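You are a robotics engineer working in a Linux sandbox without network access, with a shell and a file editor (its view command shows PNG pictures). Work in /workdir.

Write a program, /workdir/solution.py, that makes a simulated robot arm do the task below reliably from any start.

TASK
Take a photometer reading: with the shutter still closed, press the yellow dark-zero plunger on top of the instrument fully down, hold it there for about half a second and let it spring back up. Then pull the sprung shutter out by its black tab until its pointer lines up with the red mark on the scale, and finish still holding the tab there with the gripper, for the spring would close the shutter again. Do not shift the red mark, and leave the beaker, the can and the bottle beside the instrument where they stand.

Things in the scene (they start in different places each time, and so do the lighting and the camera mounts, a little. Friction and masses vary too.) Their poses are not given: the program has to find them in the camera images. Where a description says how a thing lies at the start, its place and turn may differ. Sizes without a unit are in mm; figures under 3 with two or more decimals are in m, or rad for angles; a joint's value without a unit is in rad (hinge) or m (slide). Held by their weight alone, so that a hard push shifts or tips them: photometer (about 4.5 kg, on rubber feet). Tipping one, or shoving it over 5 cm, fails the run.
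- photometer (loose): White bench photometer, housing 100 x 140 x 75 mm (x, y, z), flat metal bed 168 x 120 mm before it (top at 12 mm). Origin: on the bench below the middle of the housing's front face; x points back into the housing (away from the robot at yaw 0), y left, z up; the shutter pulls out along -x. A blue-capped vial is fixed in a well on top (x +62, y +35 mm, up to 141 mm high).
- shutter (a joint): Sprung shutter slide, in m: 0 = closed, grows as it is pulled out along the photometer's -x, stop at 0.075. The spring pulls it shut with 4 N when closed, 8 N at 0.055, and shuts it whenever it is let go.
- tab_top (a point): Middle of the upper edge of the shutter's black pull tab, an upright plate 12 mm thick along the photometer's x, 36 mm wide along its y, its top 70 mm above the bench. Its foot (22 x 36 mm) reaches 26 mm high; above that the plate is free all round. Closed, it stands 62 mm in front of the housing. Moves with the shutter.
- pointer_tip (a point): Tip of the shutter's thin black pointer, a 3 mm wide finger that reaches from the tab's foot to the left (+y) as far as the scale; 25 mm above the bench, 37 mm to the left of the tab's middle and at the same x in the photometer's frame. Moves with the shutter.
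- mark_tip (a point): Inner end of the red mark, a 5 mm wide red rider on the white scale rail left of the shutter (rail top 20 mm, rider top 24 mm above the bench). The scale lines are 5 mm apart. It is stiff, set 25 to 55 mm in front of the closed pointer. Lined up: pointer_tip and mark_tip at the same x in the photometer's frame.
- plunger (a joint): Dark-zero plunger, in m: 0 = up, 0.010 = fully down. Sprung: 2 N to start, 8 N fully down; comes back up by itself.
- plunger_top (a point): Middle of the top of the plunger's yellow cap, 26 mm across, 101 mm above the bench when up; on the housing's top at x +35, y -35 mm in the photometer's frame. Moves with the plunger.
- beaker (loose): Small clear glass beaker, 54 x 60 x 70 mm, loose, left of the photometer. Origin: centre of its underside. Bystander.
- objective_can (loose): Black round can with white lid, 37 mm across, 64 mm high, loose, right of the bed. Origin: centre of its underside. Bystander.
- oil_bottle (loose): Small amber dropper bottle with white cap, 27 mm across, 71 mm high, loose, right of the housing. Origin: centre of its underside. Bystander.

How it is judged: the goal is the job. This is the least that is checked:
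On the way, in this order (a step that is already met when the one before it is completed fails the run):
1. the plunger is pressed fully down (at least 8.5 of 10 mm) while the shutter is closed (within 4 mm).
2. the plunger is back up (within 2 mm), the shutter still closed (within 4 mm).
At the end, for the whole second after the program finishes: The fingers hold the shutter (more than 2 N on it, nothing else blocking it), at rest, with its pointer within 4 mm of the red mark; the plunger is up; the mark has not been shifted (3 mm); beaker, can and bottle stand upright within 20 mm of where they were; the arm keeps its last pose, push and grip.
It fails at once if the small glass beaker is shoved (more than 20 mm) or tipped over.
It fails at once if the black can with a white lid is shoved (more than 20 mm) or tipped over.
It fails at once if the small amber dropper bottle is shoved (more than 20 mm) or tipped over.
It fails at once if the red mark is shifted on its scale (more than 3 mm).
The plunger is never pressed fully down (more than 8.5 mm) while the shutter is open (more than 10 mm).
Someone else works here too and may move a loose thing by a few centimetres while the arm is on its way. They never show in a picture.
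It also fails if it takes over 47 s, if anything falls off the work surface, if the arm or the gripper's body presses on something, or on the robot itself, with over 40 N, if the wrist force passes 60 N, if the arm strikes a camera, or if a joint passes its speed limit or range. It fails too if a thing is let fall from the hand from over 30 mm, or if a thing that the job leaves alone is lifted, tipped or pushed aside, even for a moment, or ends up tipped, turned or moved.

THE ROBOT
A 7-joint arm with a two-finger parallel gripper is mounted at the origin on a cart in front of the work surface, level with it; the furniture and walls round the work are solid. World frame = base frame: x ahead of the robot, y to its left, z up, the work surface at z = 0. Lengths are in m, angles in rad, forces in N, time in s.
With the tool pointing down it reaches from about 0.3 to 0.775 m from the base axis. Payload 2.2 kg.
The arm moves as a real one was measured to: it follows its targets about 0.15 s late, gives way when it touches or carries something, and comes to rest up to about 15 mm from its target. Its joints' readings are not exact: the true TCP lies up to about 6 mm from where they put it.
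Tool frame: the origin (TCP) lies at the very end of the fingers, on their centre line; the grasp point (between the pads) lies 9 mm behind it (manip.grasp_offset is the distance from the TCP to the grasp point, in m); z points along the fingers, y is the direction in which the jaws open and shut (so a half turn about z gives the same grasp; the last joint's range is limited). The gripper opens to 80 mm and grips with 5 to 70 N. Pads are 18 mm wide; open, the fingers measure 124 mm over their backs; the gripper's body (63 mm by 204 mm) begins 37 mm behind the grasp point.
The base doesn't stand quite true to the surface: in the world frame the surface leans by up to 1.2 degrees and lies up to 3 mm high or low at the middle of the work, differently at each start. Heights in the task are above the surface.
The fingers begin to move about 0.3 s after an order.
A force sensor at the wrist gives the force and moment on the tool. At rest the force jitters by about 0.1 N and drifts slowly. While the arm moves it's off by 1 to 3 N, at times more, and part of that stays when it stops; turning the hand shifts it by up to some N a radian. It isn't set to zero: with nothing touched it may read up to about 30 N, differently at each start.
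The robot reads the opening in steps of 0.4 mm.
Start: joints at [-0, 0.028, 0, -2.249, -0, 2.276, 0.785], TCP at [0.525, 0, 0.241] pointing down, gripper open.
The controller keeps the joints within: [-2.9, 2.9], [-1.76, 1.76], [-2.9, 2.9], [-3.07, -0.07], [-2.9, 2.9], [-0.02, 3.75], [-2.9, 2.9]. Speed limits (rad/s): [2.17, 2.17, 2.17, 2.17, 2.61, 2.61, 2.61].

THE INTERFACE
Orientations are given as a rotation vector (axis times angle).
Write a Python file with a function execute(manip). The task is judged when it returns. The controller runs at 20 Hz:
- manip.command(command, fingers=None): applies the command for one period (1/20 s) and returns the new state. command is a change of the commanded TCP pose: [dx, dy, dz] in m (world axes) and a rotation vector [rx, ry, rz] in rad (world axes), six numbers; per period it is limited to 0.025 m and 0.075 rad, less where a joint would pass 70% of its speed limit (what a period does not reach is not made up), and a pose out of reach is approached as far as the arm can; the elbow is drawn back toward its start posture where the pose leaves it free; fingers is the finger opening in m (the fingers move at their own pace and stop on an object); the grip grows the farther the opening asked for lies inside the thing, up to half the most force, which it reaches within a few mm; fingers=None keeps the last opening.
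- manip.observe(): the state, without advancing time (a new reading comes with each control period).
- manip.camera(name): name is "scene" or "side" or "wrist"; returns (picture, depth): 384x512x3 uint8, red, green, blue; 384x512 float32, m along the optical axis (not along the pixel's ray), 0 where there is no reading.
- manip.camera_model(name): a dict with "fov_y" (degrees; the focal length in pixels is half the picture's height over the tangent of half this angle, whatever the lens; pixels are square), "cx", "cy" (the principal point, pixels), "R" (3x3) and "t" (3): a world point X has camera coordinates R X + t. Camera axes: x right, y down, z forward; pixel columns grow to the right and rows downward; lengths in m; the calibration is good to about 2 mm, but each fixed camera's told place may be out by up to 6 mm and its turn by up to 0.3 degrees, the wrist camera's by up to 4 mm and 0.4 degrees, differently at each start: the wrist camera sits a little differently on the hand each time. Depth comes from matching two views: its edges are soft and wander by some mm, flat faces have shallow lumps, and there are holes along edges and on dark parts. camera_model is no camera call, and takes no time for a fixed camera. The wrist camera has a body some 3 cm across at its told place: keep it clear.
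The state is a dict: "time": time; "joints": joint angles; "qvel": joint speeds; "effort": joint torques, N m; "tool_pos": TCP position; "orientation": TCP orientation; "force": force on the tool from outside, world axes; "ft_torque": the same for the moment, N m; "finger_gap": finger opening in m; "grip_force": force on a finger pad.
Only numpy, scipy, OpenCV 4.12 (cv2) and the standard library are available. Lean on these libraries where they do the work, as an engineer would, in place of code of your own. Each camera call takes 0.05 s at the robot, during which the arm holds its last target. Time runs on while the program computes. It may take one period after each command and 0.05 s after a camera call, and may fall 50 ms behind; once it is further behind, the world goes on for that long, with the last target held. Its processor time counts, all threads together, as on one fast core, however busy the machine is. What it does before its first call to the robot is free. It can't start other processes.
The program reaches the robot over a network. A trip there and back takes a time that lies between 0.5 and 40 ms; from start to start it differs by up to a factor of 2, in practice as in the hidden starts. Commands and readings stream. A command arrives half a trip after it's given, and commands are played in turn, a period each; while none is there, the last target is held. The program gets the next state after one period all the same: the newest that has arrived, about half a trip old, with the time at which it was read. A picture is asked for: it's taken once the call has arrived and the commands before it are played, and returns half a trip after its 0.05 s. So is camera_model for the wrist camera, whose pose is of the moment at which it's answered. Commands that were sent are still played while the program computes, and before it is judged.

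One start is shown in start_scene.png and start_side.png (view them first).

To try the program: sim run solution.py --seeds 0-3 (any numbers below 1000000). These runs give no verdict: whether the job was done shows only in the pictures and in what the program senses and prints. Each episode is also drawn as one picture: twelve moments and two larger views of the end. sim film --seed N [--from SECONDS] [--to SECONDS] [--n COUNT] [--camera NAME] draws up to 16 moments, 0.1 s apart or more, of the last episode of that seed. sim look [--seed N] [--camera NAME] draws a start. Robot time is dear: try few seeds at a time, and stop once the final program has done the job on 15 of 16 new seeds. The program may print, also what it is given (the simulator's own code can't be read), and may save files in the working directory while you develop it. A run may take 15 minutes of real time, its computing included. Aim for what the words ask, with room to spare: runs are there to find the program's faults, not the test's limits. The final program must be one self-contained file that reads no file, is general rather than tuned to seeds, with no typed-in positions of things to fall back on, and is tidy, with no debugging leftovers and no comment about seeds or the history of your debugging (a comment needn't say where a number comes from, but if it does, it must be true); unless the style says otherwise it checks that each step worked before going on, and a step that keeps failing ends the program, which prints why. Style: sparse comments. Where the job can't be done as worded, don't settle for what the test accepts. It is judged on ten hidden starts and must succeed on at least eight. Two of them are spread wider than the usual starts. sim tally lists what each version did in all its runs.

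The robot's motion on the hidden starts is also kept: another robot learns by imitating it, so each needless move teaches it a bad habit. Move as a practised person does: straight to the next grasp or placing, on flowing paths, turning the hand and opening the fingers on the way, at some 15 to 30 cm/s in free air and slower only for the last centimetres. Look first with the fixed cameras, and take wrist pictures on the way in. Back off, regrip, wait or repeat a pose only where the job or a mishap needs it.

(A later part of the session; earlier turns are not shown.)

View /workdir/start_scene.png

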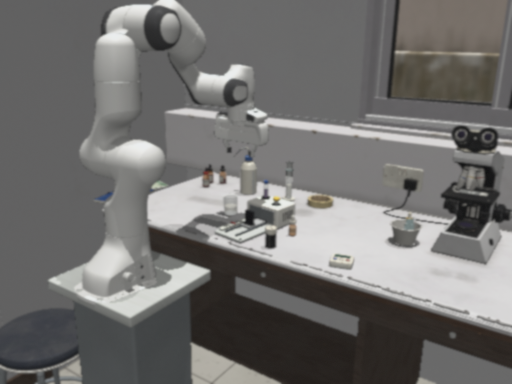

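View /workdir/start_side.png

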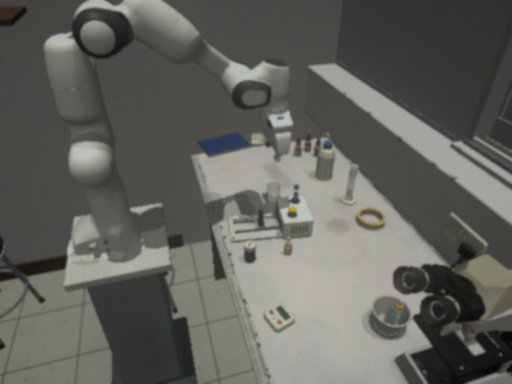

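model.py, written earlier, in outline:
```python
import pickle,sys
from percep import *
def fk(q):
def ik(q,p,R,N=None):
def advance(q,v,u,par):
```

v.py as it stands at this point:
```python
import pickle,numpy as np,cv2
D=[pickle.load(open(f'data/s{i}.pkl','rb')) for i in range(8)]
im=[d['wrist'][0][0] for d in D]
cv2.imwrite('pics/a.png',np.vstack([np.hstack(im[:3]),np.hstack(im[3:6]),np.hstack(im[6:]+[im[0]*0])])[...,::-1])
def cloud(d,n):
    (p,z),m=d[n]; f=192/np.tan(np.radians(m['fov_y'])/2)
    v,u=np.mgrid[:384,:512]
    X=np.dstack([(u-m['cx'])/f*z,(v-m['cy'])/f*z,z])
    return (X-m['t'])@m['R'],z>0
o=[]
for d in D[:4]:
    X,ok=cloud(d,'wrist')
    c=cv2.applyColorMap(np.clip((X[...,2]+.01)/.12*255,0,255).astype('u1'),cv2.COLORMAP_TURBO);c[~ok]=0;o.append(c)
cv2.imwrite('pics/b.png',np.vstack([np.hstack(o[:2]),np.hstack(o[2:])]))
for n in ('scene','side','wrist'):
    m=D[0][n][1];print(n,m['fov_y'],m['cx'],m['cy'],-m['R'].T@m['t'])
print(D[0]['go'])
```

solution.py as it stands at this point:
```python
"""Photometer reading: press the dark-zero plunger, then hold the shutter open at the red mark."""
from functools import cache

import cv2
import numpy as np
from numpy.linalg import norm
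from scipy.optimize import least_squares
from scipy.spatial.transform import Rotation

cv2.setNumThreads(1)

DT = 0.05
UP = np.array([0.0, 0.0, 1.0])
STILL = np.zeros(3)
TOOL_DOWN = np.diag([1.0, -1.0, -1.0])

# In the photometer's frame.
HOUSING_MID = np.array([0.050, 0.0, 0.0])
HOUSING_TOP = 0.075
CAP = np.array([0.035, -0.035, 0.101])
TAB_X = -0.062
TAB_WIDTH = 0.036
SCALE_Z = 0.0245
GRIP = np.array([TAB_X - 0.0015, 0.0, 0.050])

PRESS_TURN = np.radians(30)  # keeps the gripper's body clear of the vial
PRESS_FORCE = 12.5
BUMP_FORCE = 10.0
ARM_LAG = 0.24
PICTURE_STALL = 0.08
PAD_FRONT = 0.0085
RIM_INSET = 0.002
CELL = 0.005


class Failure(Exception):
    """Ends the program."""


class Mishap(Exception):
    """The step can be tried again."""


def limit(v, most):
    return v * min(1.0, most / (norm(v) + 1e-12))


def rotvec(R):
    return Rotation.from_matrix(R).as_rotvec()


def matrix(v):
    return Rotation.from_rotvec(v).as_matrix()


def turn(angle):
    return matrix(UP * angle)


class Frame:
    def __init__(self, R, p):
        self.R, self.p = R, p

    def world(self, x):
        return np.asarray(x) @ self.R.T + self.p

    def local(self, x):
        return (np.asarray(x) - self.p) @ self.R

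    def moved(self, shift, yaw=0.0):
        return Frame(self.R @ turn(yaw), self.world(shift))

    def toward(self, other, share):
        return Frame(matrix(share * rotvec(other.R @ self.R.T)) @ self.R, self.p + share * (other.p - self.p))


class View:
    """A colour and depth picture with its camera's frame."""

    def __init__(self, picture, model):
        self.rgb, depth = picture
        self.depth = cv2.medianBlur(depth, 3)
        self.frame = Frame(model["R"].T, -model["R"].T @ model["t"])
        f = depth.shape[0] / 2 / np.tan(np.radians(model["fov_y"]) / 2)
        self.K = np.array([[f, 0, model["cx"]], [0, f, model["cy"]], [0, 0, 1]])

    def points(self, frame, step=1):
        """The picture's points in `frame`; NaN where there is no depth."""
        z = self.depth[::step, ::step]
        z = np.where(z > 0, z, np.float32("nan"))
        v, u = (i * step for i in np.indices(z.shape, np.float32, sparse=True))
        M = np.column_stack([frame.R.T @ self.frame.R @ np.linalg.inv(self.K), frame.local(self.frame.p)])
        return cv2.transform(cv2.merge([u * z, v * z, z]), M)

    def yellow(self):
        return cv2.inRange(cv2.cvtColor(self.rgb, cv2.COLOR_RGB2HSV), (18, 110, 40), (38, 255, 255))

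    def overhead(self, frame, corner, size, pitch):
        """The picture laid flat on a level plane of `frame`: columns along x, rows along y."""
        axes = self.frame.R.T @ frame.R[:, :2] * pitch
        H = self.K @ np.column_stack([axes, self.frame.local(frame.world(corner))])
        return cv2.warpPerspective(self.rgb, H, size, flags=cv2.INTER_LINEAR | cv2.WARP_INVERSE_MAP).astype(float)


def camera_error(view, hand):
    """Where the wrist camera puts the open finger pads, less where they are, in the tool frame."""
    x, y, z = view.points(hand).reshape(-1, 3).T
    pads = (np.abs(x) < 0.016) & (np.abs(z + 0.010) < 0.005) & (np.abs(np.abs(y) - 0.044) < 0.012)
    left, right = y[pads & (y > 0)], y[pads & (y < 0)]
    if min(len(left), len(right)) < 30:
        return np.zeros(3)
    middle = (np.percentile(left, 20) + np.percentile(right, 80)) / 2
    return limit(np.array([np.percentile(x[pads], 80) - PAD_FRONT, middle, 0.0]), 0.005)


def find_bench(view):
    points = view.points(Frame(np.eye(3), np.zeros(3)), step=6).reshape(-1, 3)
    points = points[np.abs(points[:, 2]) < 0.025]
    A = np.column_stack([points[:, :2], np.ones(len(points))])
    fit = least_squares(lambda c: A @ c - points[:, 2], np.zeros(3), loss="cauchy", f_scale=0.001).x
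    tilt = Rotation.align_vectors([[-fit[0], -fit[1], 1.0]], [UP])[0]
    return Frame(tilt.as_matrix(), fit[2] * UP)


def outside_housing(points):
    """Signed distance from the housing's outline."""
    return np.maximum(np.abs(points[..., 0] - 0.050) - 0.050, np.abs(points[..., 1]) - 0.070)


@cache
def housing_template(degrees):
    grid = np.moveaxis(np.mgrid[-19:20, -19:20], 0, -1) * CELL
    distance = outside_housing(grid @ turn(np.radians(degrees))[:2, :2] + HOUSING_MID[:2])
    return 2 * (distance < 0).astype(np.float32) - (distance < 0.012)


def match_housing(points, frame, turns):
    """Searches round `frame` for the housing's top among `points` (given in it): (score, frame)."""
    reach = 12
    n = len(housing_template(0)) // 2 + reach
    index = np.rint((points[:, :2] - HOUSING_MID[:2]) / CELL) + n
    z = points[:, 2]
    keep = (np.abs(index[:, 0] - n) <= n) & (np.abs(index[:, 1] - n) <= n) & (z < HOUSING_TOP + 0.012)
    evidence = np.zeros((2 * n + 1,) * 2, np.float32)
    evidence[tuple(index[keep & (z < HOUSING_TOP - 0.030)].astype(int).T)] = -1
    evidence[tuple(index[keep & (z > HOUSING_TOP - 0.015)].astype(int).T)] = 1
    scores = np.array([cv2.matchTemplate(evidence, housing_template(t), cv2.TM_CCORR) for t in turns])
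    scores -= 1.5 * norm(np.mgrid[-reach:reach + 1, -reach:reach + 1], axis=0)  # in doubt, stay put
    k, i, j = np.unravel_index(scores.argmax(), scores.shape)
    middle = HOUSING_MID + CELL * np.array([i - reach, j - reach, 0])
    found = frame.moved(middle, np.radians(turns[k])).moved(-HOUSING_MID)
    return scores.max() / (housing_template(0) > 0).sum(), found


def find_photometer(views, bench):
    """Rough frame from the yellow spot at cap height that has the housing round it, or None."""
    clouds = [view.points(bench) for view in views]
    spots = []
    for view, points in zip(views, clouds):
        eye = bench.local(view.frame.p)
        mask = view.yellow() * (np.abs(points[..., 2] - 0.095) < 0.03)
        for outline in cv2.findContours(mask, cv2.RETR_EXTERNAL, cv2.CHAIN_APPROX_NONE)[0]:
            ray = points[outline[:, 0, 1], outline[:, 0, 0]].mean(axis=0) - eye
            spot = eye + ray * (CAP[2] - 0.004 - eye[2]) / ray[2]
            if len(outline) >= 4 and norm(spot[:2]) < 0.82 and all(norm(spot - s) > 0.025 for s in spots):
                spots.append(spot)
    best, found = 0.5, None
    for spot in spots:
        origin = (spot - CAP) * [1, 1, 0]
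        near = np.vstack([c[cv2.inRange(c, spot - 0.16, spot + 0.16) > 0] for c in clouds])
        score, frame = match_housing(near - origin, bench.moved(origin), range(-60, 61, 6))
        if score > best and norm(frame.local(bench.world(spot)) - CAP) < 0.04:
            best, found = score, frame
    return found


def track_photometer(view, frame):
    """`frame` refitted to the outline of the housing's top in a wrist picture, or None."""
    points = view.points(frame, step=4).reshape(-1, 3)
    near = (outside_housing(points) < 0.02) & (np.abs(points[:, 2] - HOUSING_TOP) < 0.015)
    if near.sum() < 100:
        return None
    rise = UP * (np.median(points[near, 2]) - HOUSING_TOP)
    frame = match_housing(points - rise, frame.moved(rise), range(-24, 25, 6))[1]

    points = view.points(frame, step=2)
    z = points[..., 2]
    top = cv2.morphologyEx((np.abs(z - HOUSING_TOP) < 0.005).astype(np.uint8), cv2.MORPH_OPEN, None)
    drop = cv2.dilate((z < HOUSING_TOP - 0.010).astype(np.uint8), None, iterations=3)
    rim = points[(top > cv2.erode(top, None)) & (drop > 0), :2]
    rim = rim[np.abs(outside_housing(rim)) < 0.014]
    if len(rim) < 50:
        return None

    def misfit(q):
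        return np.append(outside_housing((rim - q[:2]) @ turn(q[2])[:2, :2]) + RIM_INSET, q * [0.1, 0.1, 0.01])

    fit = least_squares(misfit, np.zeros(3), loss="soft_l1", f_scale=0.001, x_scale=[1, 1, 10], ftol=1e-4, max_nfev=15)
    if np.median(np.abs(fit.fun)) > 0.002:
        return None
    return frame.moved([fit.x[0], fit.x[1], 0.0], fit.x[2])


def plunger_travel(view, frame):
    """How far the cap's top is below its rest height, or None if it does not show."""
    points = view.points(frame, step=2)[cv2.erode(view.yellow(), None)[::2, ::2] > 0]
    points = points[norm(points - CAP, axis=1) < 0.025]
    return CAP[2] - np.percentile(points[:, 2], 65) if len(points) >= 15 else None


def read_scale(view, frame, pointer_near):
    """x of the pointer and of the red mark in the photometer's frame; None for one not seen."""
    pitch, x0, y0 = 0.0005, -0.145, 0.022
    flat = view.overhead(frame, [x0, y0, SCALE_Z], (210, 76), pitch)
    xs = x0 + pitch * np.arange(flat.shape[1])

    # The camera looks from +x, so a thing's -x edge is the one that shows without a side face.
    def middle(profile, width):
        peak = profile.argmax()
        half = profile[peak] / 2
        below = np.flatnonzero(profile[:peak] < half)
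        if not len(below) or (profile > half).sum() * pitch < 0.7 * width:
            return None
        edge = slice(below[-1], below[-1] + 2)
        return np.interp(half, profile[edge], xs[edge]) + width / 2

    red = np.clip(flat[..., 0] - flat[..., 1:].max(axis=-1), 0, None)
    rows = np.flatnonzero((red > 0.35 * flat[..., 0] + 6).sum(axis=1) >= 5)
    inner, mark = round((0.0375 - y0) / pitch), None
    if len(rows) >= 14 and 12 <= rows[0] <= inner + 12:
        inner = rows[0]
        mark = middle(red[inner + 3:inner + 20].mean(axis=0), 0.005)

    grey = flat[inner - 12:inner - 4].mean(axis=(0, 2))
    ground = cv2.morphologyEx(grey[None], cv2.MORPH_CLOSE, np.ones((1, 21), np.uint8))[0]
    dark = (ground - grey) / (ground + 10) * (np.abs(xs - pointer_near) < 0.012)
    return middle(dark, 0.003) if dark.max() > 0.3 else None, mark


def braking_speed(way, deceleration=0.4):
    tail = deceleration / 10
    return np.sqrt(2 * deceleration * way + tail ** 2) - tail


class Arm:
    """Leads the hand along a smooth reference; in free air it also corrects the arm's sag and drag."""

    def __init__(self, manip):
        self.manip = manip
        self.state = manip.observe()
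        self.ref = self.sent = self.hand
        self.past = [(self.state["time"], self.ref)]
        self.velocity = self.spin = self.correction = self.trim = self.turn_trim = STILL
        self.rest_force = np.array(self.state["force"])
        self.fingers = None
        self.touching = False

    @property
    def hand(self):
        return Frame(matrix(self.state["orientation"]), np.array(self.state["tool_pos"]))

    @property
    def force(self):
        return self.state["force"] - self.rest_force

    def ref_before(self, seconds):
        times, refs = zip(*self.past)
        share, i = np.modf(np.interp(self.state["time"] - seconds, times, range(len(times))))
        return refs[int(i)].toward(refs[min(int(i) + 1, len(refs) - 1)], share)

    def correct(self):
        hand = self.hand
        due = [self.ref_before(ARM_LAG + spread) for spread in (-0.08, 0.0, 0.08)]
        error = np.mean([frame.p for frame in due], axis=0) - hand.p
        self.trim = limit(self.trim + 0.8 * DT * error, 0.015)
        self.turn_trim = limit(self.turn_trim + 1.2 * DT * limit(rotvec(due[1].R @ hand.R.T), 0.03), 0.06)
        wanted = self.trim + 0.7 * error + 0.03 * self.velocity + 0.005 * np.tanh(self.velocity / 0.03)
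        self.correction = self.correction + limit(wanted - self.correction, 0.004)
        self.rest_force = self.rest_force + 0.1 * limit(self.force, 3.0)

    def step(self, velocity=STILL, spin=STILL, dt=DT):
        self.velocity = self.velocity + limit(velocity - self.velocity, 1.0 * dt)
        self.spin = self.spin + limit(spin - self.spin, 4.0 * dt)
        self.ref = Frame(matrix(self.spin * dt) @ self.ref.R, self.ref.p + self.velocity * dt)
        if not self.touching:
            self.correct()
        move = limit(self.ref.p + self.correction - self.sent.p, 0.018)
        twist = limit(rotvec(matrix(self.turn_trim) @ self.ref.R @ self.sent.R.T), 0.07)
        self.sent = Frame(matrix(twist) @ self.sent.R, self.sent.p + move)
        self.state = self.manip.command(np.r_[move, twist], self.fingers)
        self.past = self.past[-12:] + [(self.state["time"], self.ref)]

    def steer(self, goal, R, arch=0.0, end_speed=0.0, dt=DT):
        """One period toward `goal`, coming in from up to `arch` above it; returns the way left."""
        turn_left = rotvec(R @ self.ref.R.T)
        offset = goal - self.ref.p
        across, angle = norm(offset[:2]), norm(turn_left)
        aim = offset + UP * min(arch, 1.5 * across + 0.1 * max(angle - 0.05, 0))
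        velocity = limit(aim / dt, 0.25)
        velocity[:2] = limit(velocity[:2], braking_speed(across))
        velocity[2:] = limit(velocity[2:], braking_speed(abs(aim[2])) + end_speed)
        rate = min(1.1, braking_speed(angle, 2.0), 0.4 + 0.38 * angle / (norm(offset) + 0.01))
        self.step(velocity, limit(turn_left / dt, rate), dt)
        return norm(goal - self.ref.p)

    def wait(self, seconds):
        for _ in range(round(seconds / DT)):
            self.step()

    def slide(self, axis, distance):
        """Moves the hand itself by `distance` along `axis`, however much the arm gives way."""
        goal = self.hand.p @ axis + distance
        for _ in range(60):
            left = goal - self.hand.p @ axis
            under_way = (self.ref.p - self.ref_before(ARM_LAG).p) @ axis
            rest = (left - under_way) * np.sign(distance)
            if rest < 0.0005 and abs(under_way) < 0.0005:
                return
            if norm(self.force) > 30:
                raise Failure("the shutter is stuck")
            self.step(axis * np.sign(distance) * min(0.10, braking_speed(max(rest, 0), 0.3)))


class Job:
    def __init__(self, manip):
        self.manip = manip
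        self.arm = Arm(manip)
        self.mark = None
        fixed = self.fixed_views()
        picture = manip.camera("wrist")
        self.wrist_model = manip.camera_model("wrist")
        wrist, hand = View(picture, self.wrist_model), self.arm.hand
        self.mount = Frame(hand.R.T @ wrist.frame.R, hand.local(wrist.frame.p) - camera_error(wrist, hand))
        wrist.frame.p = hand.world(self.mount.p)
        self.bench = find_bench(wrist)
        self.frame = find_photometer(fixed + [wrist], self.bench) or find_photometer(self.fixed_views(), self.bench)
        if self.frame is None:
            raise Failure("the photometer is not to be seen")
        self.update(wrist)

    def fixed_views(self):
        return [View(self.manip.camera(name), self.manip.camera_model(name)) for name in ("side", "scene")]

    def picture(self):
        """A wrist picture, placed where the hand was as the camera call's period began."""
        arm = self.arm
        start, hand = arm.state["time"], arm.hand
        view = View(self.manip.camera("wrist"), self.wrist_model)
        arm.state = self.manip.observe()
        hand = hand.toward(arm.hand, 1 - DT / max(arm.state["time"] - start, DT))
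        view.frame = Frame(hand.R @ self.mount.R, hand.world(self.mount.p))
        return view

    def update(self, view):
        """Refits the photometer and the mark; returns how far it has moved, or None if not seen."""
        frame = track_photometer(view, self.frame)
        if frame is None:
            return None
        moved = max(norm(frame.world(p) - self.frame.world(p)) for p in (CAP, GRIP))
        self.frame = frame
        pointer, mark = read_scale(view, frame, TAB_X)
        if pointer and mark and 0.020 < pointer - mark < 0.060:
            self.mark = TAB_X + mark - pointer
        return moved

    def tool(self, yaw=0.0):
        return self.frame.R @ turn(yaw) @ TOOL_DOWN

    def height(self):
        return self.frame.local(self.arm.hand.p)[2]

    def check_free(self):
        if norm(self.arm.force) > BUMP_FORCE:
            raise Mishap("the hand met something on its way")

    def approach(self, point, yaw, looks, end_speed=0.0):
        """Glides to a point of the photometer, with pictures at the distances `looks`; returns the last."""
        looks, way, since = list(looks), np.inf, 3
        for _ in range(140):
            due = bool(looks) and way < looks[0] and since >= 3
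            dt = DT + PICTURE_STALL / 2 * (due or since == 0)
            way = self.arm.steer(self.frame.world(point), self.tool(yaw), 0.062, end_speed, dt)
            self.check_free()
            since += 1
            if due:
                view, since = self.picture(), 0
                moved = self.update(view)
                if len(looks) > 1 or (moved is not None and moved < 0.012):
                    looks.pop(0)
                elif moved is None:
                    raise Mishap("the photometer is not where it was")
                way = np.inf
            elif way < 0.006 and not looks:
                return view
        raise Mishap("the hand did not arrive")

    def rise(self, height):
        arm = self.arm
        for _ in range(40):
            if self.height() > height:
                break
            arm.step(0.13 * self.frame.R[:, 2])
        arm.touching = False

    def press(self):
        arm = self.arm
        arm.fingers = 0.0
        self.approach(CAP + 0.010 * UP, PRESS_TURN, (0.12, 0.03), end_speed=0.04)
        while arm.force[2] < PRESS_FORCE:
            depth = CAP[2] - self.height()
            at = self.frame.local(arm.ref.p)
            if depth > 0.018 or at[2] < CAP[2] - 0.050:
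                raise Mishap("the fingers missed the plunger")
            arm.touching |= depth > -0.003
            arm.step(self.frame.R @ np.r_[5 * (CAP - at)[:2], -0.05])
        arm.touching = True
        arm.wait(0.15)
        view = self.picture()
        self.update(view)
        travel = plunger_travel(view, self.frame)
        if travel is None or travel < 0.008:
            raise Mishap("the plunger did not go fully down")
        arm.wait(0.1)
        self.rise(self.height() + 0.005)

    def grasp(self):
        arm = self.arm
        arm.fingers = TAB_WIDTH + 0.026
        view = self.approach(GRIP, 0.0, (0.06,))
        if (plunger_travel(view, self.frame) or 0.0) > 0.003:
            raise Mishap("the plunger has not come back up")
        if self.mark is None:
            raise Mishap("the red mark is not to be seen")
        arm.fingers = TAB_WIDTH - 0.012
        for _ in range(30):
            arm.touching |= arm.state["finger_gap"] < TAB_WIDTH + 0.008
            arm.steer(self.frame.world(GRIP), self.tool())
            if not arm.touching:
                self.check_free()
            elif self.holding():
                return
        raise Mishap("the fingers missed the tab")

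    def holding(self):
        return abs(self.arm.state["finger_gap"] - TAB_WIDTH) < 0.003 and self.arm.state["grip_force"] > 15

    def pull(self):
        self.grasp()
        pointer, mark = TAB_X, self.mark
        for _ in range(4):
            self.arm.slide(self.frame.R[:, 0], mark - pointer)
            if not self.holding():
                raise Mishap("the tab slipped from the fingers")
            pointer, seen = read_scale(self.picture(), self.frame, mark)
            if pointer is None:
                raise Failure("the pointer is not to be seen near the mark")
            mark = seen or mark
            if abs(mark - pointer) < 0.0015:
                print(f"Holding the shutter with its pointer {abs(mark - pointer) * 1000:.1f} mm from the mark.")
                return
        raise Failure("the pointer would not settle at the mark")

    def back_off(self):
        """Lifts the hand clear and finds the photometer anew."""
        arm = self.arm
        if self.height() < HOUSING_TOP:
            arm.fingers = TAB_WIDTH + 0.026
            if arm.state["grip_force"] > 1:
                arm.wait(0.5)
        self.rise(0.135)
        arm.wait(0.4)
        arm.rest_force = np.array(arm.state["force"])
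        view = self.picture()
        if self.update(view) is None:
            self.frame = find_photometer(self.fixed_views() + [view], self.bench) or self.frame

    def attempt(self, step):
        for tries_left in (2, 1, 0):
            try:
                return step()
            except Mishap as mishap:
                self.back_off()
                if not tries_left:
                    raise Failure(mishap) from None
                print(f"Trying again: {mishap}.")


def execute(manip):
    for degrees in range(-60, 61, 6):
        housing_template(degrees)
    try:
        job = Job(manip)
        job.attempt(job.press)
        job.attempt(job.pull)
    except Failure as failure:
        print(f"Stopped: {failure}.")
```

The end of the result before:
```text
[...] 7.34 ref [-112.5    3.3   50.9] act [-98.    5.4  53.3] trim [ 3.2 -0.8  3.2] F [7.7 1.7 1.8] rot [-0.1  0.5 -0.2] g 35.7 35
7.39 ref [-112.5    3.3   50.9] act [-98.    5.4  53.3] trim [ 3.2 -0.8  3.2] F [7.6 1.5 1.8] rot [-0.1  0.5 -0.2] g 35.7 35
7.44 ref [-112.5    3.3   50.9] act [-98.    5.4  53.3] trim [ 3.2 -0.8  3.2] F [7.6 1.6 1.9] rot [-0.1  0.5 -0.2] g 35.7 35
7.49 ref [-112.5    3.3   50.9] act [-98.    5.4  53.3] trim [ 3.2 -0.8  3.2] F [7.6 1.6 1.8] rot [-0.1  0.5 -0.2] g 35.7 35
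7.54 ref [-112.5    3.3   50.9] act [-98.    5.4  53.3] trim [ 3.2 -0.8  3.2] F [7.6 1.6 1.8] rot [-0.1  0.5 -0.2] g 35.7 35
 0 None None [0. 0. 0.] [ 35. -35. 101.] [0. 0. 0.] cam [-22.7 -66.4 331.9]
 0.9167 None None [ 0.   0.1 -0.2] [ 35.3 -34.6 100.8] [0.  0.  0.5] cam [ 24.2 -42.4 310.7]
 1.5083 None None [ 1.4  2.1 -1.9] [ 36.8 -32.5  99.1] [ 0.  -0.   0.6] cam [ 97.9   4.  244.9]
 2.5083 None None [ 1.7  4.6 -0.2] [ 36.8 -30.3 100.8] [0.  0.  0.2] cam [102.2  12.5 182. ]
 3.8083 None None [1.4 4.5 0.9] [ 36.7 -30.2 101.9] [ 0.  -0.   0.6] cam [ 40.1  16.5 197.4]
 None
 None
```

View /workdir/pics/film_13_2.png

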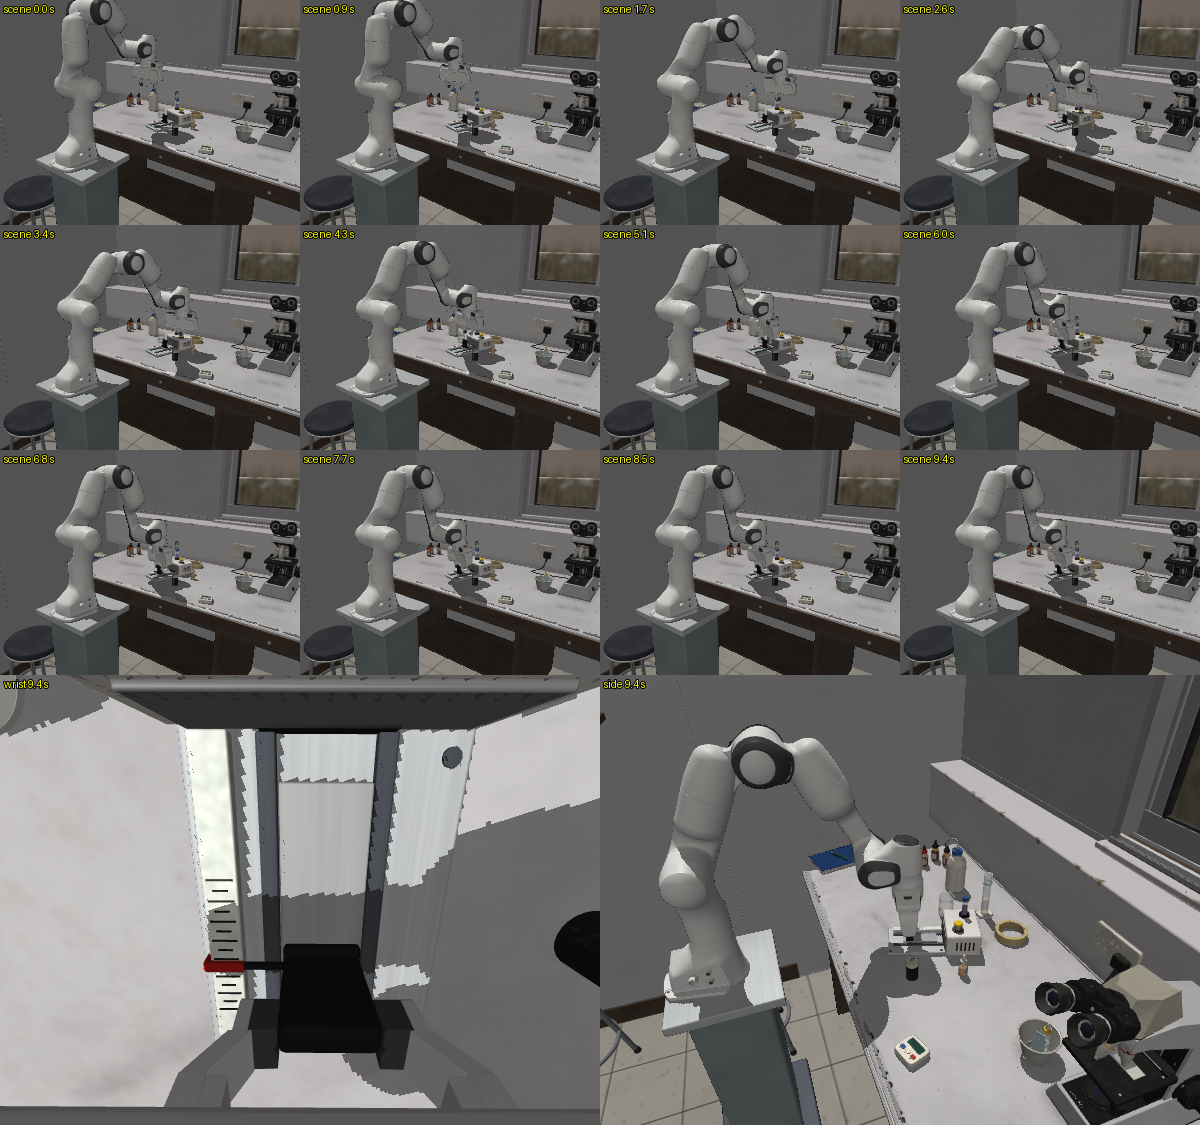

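```bash
cd /workdir; cat > model2.py <<'E'
import os;os.environ['OPENBLAS_NUM_THREADS']='1'
from model import *
MS=[4.97,.647,3.229,3.588,1.226,1.667,1.6];CM=[(.004,.002,-.048),(-.003,-.029,.003),(.0275,.039,-.0665),(-.053,.104,.027),(-.012,.041,-.038),(.06,-.014,-.01),(.005,0,.105)];IN=[.01,.02,.03,.025,.025,.004,.006]
def mass(q):
    a=[0,0,0,.0825,-.0825,0,.088];d=[.333,0,.316,0,.384,0,0];al=np.array([0,-1,1,1,-1,1,1])*np.pi/2
    T=np.eye(4);Z=np.zeros((7,3));O=np.zeros((7,3));M=np.zeros((7,7))
    for i in range(7):
        c,s,ca,sa=np.cos(q[i]),np.sin(q[i]),np.cos(al[i]),np.sin(al[i])
        T=T@np.array([[c,-s,0,a[i]],[s*ca,c*ca,-sa,-sa*d[i]],[s*sa,c*sa,ca,ca*d[i]],[0,0,0,1]]);Z[i]=T[:3,2];O[i]=T[:3,3]
        Jv=np.cross(Z,T[:3,:3]@CM[i]+T[:3,3]-O);M+=MS[i]*Jv@Jv.T+IN[i]*Z@Z.T
    return M
def mats(q):
    J=fk(q)[2].copy();z=fk(q)[1][:,2]
    J[:3]+=np.cross(J[3:].T,-z*.112).T
    return mass(q),J.T@np.diag([750]*3+[15]*3)@J,J.T@np.diag([37]*3+[2]*3)@J
X0=np.r_[40,30,50,25,35,25,10, 4,6,5,5,3,2,1, 1,1,1,1,.5,.5,.3, [0]*7, 1,1,.15,1.]
def prep(x,m):
    K=np.diag(x[:7])+x[28]*m[1];D=np.diag(x[7:14])+x[29]*m[2];M=m[0]*x[31]+x[30]*np.eye(7);return K,D,M
def adv(q,v,u,x,P,ext=0):
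    K,D,M=P;c=x[14:21]/np.sqrt(v*v+.004**2)
    v=np.linalg.solve(M+h*(D+np.diag(c)),M@v+h*(K@(u-q)+x[21:28]+ext));return q+h*v,v
if __name__=='__main__':
    np.set_printoptions(precision=2,suppress=True,linewidth=200)
    segs=[];d=float(sys.argv[1])
    for nm,rs in (('data/r16279.pkl',((0,2.12),(4.2,6.35))),('data/r4261.pkl',((0,2.4),(4.15,7.15))),('data/r15369.pkl',((0,2.18),(3.2,4.9))),('data/r52386.pkl',((0,1.7),(3.1,4.6)))):
        L,P=pickle.load(open(nm,'rb'));q=L[0]['s']['joints'];U=[]
        for i,l in enumerate(L):q=ik(q,l["sent"],l["Rsent"],L[min(i+4,len(L)-1)]["s"]["joints"]);U.append(q)
        T=np.array([l['t'] for l in L]);U=np.array(U);Q=np.array([l['s']['joints'] for l in L]);V=np.array([l['s']['qvel'] for l in L])
        for a,b in rs:
            I=np.flatnonzero((T>=a)&(T<=b));ts=np.arange(T[I[0]],T[I[-1]]+h,h)
            tt=np.ravel(np.c_[np.maximum(T-.05,np.r_[0,T[:-1]]),T]);uu=np.stack([np.r_[U[:1],U[:-1]],U],1).reshape(-1,7)
            us=np.array([np.interp(ts-d,tt,uu[:,j]) for j in range(7)]).T
            ms=[mats(np.array([np.interp(t,T,x) for x in Q.T])) for t in ts[::20]]
            segs.append((us,ms,Q[I],V[I[0]],np.rint((T[I]-ts[0])/h).astype(int),np.array([np.diag([1,1,1,.2,.2,.1])@fk(q)[2] for q in Q[I]])))
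    def res(x):
        o=[]
        for us,ms,Q,v,I,J in segs:
            q=Q[0];qs=[]
            for k,u in enumerate(us):
                if k%20==0:P=prep(x,ms[k//20])
                qs.append(q);q,v=adv(q,v,u,x,P)
            o.append(np.einsum('nij,nj->ni',J,np.array(qs)[I]-Q))
        return np.vstack(o)
    sc=np.where(X0>0,X0,.5)
    r=least_squares(lambda x:np.r_[res(x).ravel(),(x-X0)/sc*.003],X0,x_scale=sc,max_nfev=12,bounds=(np.where(X0>0,0,-9),np.inf))
    print(d,r.cost,'\n',r.x[:28].reshape(4,7),r.x[28:],res(r.x).std(0)*1e3);np.save('x%d.npy'%round(d*100),r.x)
E
for d in .02 .05 .08 .11; do python3 model2.py $d & done; wait
```

```text
0.11 0.00012709801974896873 
 [[37.55  8.28 44.36 14.5  29.22 18.19  9.33]
 [ 3.85  3.25  4.16  3.25  2.13  1.27  0.91]
 [ 0.63  0.76  0.61  0.56  0.68  0.7   0.41]
 [ 0.14  0.64 -0.09 -0.38 -0.04  0.01 -0.06]] [0.71 0.7  0.03 0.69] [0.45 0.4  0.44 0.31 0.29 0.18]
0.05 0.0009322424727818598 
 [[32.35 14.27 54.73  7.26 34.29 15.42  9.82]
 [ 5.3   3.93  7.42  2.41  3.01  1.6   1.43]
 [ 0.7   0.57  0.74  0.45  0.74  0.58  0.35]
 [ 0.08  0.15 -0.06 -0.01 -0.05  0.06 -0.03]] [0.43 0.65 0.14 0.66] [1.41 1.44 1.52 0.32 0.47 0.35]
0.08 0.0003290523842071143 
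 [[39.8  13.58 58.37  9.72 32.76 18.18  9.8 ]
 [ 4.73  3.89  5.97  2.81  2.45  1.58  1.18]
 [ 0.79  0.74  0.79  0.54  0.72  0.68  0.39]
 [ 0.12  0.38 -0.07 -0.16 -0.07  0.05 -0.05]] [0.58 0.74 0.09 0.73] [0.79 0.86 0.85 0.31 0.33 0.2 ]
0.02 0.0018552144174687013 
 [[19.93 13.64 43.28  6.66 33.12 12.   10.03]
 [ 5.86  3.83  6.92  2.28  3.39  1.41  1.68]
 [ 0.45  0.42  0.68  0.39  0.74  0.48  0.33]
 [ 0.06  0.01 -0.07  0.05 -0.01  0.06 -0.02]] [0.31 0.58 0.2  0.58] [2.05 1.97 2.18 0.37 0.65 0.52]
```

```bash
cd /workdir; cat > fake.py <<'E'
from model2 import *
import types
np.set_printoptions(precision=1,suppress=True,linewidth=200)
XM=np.load('x11.npy')
class Fake:
    def __init__(s,F,k,stall):
        s.x=XM.copy();s.x[14:21]*=(1,1.25,.8)[k%3];s.F=F;s.q=Q0.copy();s.v=np.zeros(7);s.u=Q0.copy();s.p,s.R,_=fk(Q0);s.t=0
        s.buf=[Q0.copy()]*(22,24,17)[k//2%3];s.f=np.zeros(3);s.gap=.08;s.fq=[.08]*60;s.fc=.08;s.anchor=None;s.log=[];s.stall=(18,20,11)[k//2%3];s.cmd=[]
    def observe(s):
        p,R,_=fk(s.q);return dict(time=s.t,tool_pos=p,orientation=Rotation.from_matrix(R).as_rotvec(),force=s.f.copy(),finger_gap=s.gap,grip_force=35*(s.anchor is not None))
    def run(s,u,n):
        u0=s.u;s.u=u;P=prep(s.x,mats(s.q));p0,_,J=fk(s.q);q0=s.q
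        for k in range(n):
            p=s.F.local(p0+J[:3]@(s.q-q0));v=J[:3]@s.v@s.F.R;f=np.zeros(3)
            if np.hypot(p[0]-.035,p[1]+.035)<.02 and p[2]<.101:
                d=.101-p[2];f[2]=2+600*min(d,.01)+(15000*(d-.01)-60*v[2])*(d>.01);f[:2]=-v[:2]*100
            if s.anchor is not None:
                d=s.anchor-p;f=d*5000-v*60;f[0]=min(f[0],4+73*d[0]+.5)
            s.f=s.F.R@f;s.buf.append(u0+(u-u0)*(k+1)/n);s.q,s.v=adv(s.q,s.v,s.buf.pop(0),s.x,P,J[:3].T@s.f);s.t+=h
            s.fq.append(s.fc);s.gap+=np.clip(s.fq.pop(0)-s.gap,-.1*h,.1*h)
            if p[2]<.069 and s.gap<.036:
                s.gap=.0358
                if s.anchor is None:s.anchor=p;s.tg=s.t
            s.log.append(np.r_[s.t,p,v,f,s.gap])
    def command(s,c,f):
        if f is not None:s.fc=f
        s.cmd.append(c[:3]);s.p=s.p+c[:3];s.R=Rotation.from_rotvec(c[3:]).as_matrix()@s.R;s.run(ik(s.u,s.p,s.R),10);return s.observe()
cases=[(.55,-.08,-24,.05),(.6,.075,21,.033),(.635,-.11,-20,.042),(.553,-.02,3,.026),(.6,.11,-13,.055),(.627,.026,25,.04)]
def trial(src,k,G={}):
    S={'G':G,'print':lambda *a:None};exec(src,S);c=cases[k]
    F=S['Frame'](turn(np.radians(c[2])),np.array([c[0],c[1],0]));m=Fake(F,k,18);Job=S['Job'];j=Job.__new__(Job)
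    j.manip=m;j.arm=S['Arm'](m);j.frame=F;j.mark=-.062-c[3];m.n=0
    def pic(): m.run(m.u,m.stall);j.arm.state=m.observe();m.n+=1
    j.picture=pic;j.update=lambda v:0.0
    S['plunger_travel']=lambda v,f:max(0,.101-m.log[-1][3]) if m.log[-1][9]>0 else 0
    S['read_scale']=lambda v,f,x:(-.062+m.log[-1][1]-m.anchor[0],j.mark)
    j.press();m.t1=m.t;j.pull();m.t2=m.t;m.run(m.u,200)
    L=np.array(m.log);T=L[:,0];P=L[:,1:4];V=L[:,4:7];i=np.argmax(L[:,9]>0);n=T>m.t1
    free=(norm(L[:,7:10],axis=1)==0)
    A=np.diff(V[::10],axis=0)/.05;jerk=np.diff(A,axis=0)[free[::10][2:]&free[::10][:-2]]/.05
    r=dict(cap=norm(P[i,:2]-[.035,-.035])*1e3,gx=(m.anchor[0]+.0635)*1e3,gy=m.anchor[1]*1e3,gz=(m.anchor[2]-.05)*1e3,peak=L[~n,9].max(),hold=(P[~n,2]<.0915).sum()*h,apex=P[n,2].max()*1e3,
      path=norm(np.diff(P,axis=0),axis=1).sum()*1e3,jerk=np.sqrt((jerk**2).sum(1).mean()),err=(P[-1,0]-m.anchor[0]+c[3])*1e3,over=(P[T>m.tg,0].min()-m.anchor[0]+c[3])*1e3,t1=m.t1,tg=m.tg,t2=m.t2,n=m.n,vmax=norm(V,axis=1).max()*100,
      rough=np.sqrt((np.diff(m.cmd,axis=0)**2).sum(1).mean())*1e3)
    return r,L
def plot(Ls,nm='pics/a.png'):
    im=np.full((330*len(Ls),1500,3),255,'u1')
    for k,L in enumerate(Ls):
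        o=330*k+320
        pl=lambda x,y,c:cv2.polylines(im,[np.c_[x,o-y].astype('i4')],False,c,1,cv2.LINE_AA)
        pl(L[:,1]*1500+260,(L[:,3]-.04)*1500,(0,0,0));pl(L[:,1]*1500+260,(L[:,2]+.1)*1500,(0,150,0))
        for t in range(8):pl(np.r_[t,t]*150+400,np.r_[0,300],(220,220,220))
        for v in range(4):pl(np.r_[400,1500],np.r_[v,v]*100,(220,220,220))
        pl(L[:,0]*150+400,norm(L[:,4:7],axis=1)*1000,(255,0,0));pl(L[:,0]*150+400,norm(L[:,7:10],axis=1)*10,(0,0,255))
    cv2.imwrite(nm,im)
if __name__=='__main__':
    R=[trial(open('solution.py').read(),k) for k in range(6)]
    for r,_ in R:print(' '.join('%s %.2f'%x for x in r.items()))
    plot([L for _,L in R[:4]])
E
python3 - <<'E'
s=open('/workdir/solution.py').read()
s=s.replace('''            rest = (left - under_way) * np.sign(distance)
            if rest < 0.0005 and abs(under_way) < 0.0005:
                return
''','''            rest = (left - under_way) * np.sign(distance)
            if rest < 0.0008 and abs(under_way) < 0.0008:
                return
''')
s=s.replace('''        goal = self.hand.p @ axis + distance
''','''        goal = self.hand.p @ axis + distance
''')
for a,b in [('0.7 * error + 0.03 * self.velocity + 0.005 *',"G['kp'] * error + G['ff'] * self.velocity + G['drag'] *"),('0.8 * DT * error',"G['ki'] * DT * error"),('ARM_LAG + spread',"G['lag'] + spread"),('PICTURE_STALL / 2',"G['pre']"),('braking_speed(across)',"braking_speed(across,G['dx'])"),('braking_speed(abs(aim[2]))',"braking_speed(abs(aim[2]),G['dz'])"),('1.0 * dt)',"G['acc'] * dt)"),('1.2 * DT * limit',"G['kr'] * DT * limit"),('self.height() + 0.005',"self.height() + G['rise']"),('0.13 * self.frame',"G['vr'] * self.frame"),('0.062, end_speed',"G['arch'], end_speed"),
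 ('self.ref_before(ARM_LAG).p) @ axis',"self.ref_before(G['slag']).p) @ axis * G['eff']"),('min(0.10, braking_speed(max(rest, 0), 0.3))',"min(G['sv'], braking_speed(max(rest, 0), G['sd']))")]:
    assert a in s,a; s=s.replace(a,b)
open('/workdir/param.py','w').write(s)
E
cat > tune2.py <<'E'
from fake import *
from multiprocessing import Pool
src=open('param.py').read()
G=dict(kp=.3,ff=.0,drag=.004,ki=.8,lag=.24,pre=.04,dx=.4,dz=.4,acc=1.,kr=1.2,rise=.002,vr=.1,arch=.062,slag=.2,eff=.8,sv=.12,sd=.4)
D=dict(kp=.15,ff=.03,drag=.0015,ki=.5,lag=.025,pre=.015,dx=.08,dz=.08,acc=.2,kr=.5,vr=.025,slag=.04,eff=.12,sv=.03,sd=.15)
def one(a):
    try:return trial(src,*a)
    except Exception as e:return None
def ev(G):
    R=pool.map(one,[(k,G) for k in range(6)])
    if any(r is None for r in R):return 1e9,R
    return np.mean([r['cap']**2+r['gx']**2+r['gy']**2+.3*r['gz']**2+3*r['err']**2+3*min(r['over'],0)**2+(r['jerk']*2)**2+r['path']*.3+r['t2']*12+r['n']*5+r['rough']**2 for r,_ in R]),R
pool=Pool(4)
best,R=ev(G);print(best)
for it in range(3):
    for k,d in D.items():
        for sg in(1,-1):
            H={**G,k:max(0,G[k]+sg*d)};c,Q=ev(H)
            if c<best-.3:best,R,G=c,Q,H;print(k,round(H[k],4),round(c,1));break
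print(G)
for r,_ in R:print(' '.join('%s %.2f'%x for x in r.items()))
plot([L for _,L in R[:4]],'pics/b.png')
E
python3 fake.py; time python3 tune2.py
```

View /workdir/pics/b.png

```text
cap 3.21 gx -0.91 gy -1.73 gz 3.75 peak 16.41 hold 0.70 apex 129.64 path 486.99 jerk 11.11 err -1.11 over -1.11 t1 2.87 tg 4.62 t2 6.50 n 5.00 vmax 33.42 rough 2.33
cap 3.36 gx -0.79 gy 0.73 gz 4.55 peak 14.77 hold 0.74 apex 128.60 path 478.68 jerk 10.96 err -1.04 over -1.04 t1 2.92 tg 4.67 t2 6.40 n 5.00 vmax 33.79 rough 2.41
cap 3.66 gx -1.74 gy 0.01 gz 3.07 peak 16.56 hold 0.70 apex 132.13 path 544.79 jerk 11.19 err -0.93 over -0.93 t1 3.15 tg 4.91 t2 6.65 n 5.00 vmax 30.45 rough 2.21
cap 5.04 gx -0.92 gy -0.34 gz 3.37 peak 15.42 hold 0.74 apex 128.38 path 436.29 jerk 11.15 err -1.15 over -1.15 t1 2.75 tg 4.51 t2 6.15 n 5.00 vmax 33.83 rough 2.40
cap 5.12 gx -0.70 gy -2.58 gz 4.25 peak 15.69 hold 0.60 apex 122.33 path 459.61 jerk 10.19 err -0.59 over -0.59 t1 2.66 tg 4.38 t2 6.37 n 5.00 vmax 32.31 rough 2.34
cap 3.97 gx 0.07 gy -0.63 gz 4.07 peak 16.28 hold 0.61 apex 123.33 path 458.63 jerk 9.09 err -0.51 over -0.51 t1 2.81 tg 4.53 t2 6.32 n 5.00 vmax 26.73 rough 2.37
520.1651433652595
drag 0.0025 502.9
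lag 0.215 501.8
pre 0.025 466.2
dx 0.32 449.4
dz 0.32 440.2
acc 0.8 421.7
kr 1.7 420.3
slag 0.24 418.9
eff 0.68 417.4
sv 0.09 417.0
drag 0.001 410.7
pre 0.01 397.1
dx 0.24 382.3
dz 0.24 376.7
acc 0.6 360.2
kp 0.15 357.8
drag 0 356.1
ki 1.3 354.5
lag 0.24 353.5
dx 0.16 344.4
acc 0.4 324.6
{'kp': 0.15, 'ff': 0.0, 'drag': 0, 'ki': 1.3, 'lag': 0.24, 'pre': 0.010000000000000002, 'dx': 0.15999999999999998, 'dz': 0.24, 'acc': 0.4000000000000001, 'kr': 1.7, 'rise': 0.002, 'vr': 0.1, 'arch': 0.062, 'slag': 0.24000000000000002, 'eff': 0.68, 'sv': 0.09, 'sd': 0.4}
cap 2.52 gx -0.84 gy -1.28 gz 4.03 peak 15.10 hold 0.83 apex 114.84 path 437.85 jerk 4.42 err -0.43 over -0.43 t1 3.57 tg 5.82 t2 7.30 n 5.00 vmax 19.04 rough 0.76
cap 2.50 gx -1.60 gy 0.14 gz 4.21 peak 17.22 hold 0.99 apex 113.42 path 424.03 jerk 4.26 err -0.50 over -0.50 t1 3.72 tg 5.97 t2 7.15 n 5.00 vmax 21.28 rough 0.80
cap 2.59 gx -1.59 gy -1.10 gz 3.55 peak 14.59 hold 0.79 apex 113.70 path 487.14 jerk 4.11 err -0.48 over -0.48 t1 3.85 tg 6.11 t2 7.40 n 5.00 vmax 21.92 rough 0.79
cap 1.57 gx -1.55 gy -0.47 gz 3.79 peak 15.03 hold 0.83 apex 115.41 path 380.53 jerk 4.49 err -0.86 over -0.86 t1 3.30 tg 5.56 t2 6.75 n 5.00 vmax 17.21 rough 0.83
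cap 3.20 gx 0.64 gy -2.45 gz 4.96 peak 15.00 hold 0.75 apex 110.39 path 425.66 jerk 3.47 err -0.92 over -0.92 t1 3.36 tg 5.53 t2 7.22 n 5.00 vmax 20.23 rough 0.76
cap 3.24 gx 0.03 gy 0.16 gz 4.65 peak 16.45 hold 0.91 apex 112.18 path 432.35 jerk 3.29 err -0.76 over -0.76 t1 3.66 tg 5.83 t2 7.32 n 5.00 vmax 20.20 rough 0.76

real	2m9.117s
user	6m20.934s
sys	0m0.917s
```

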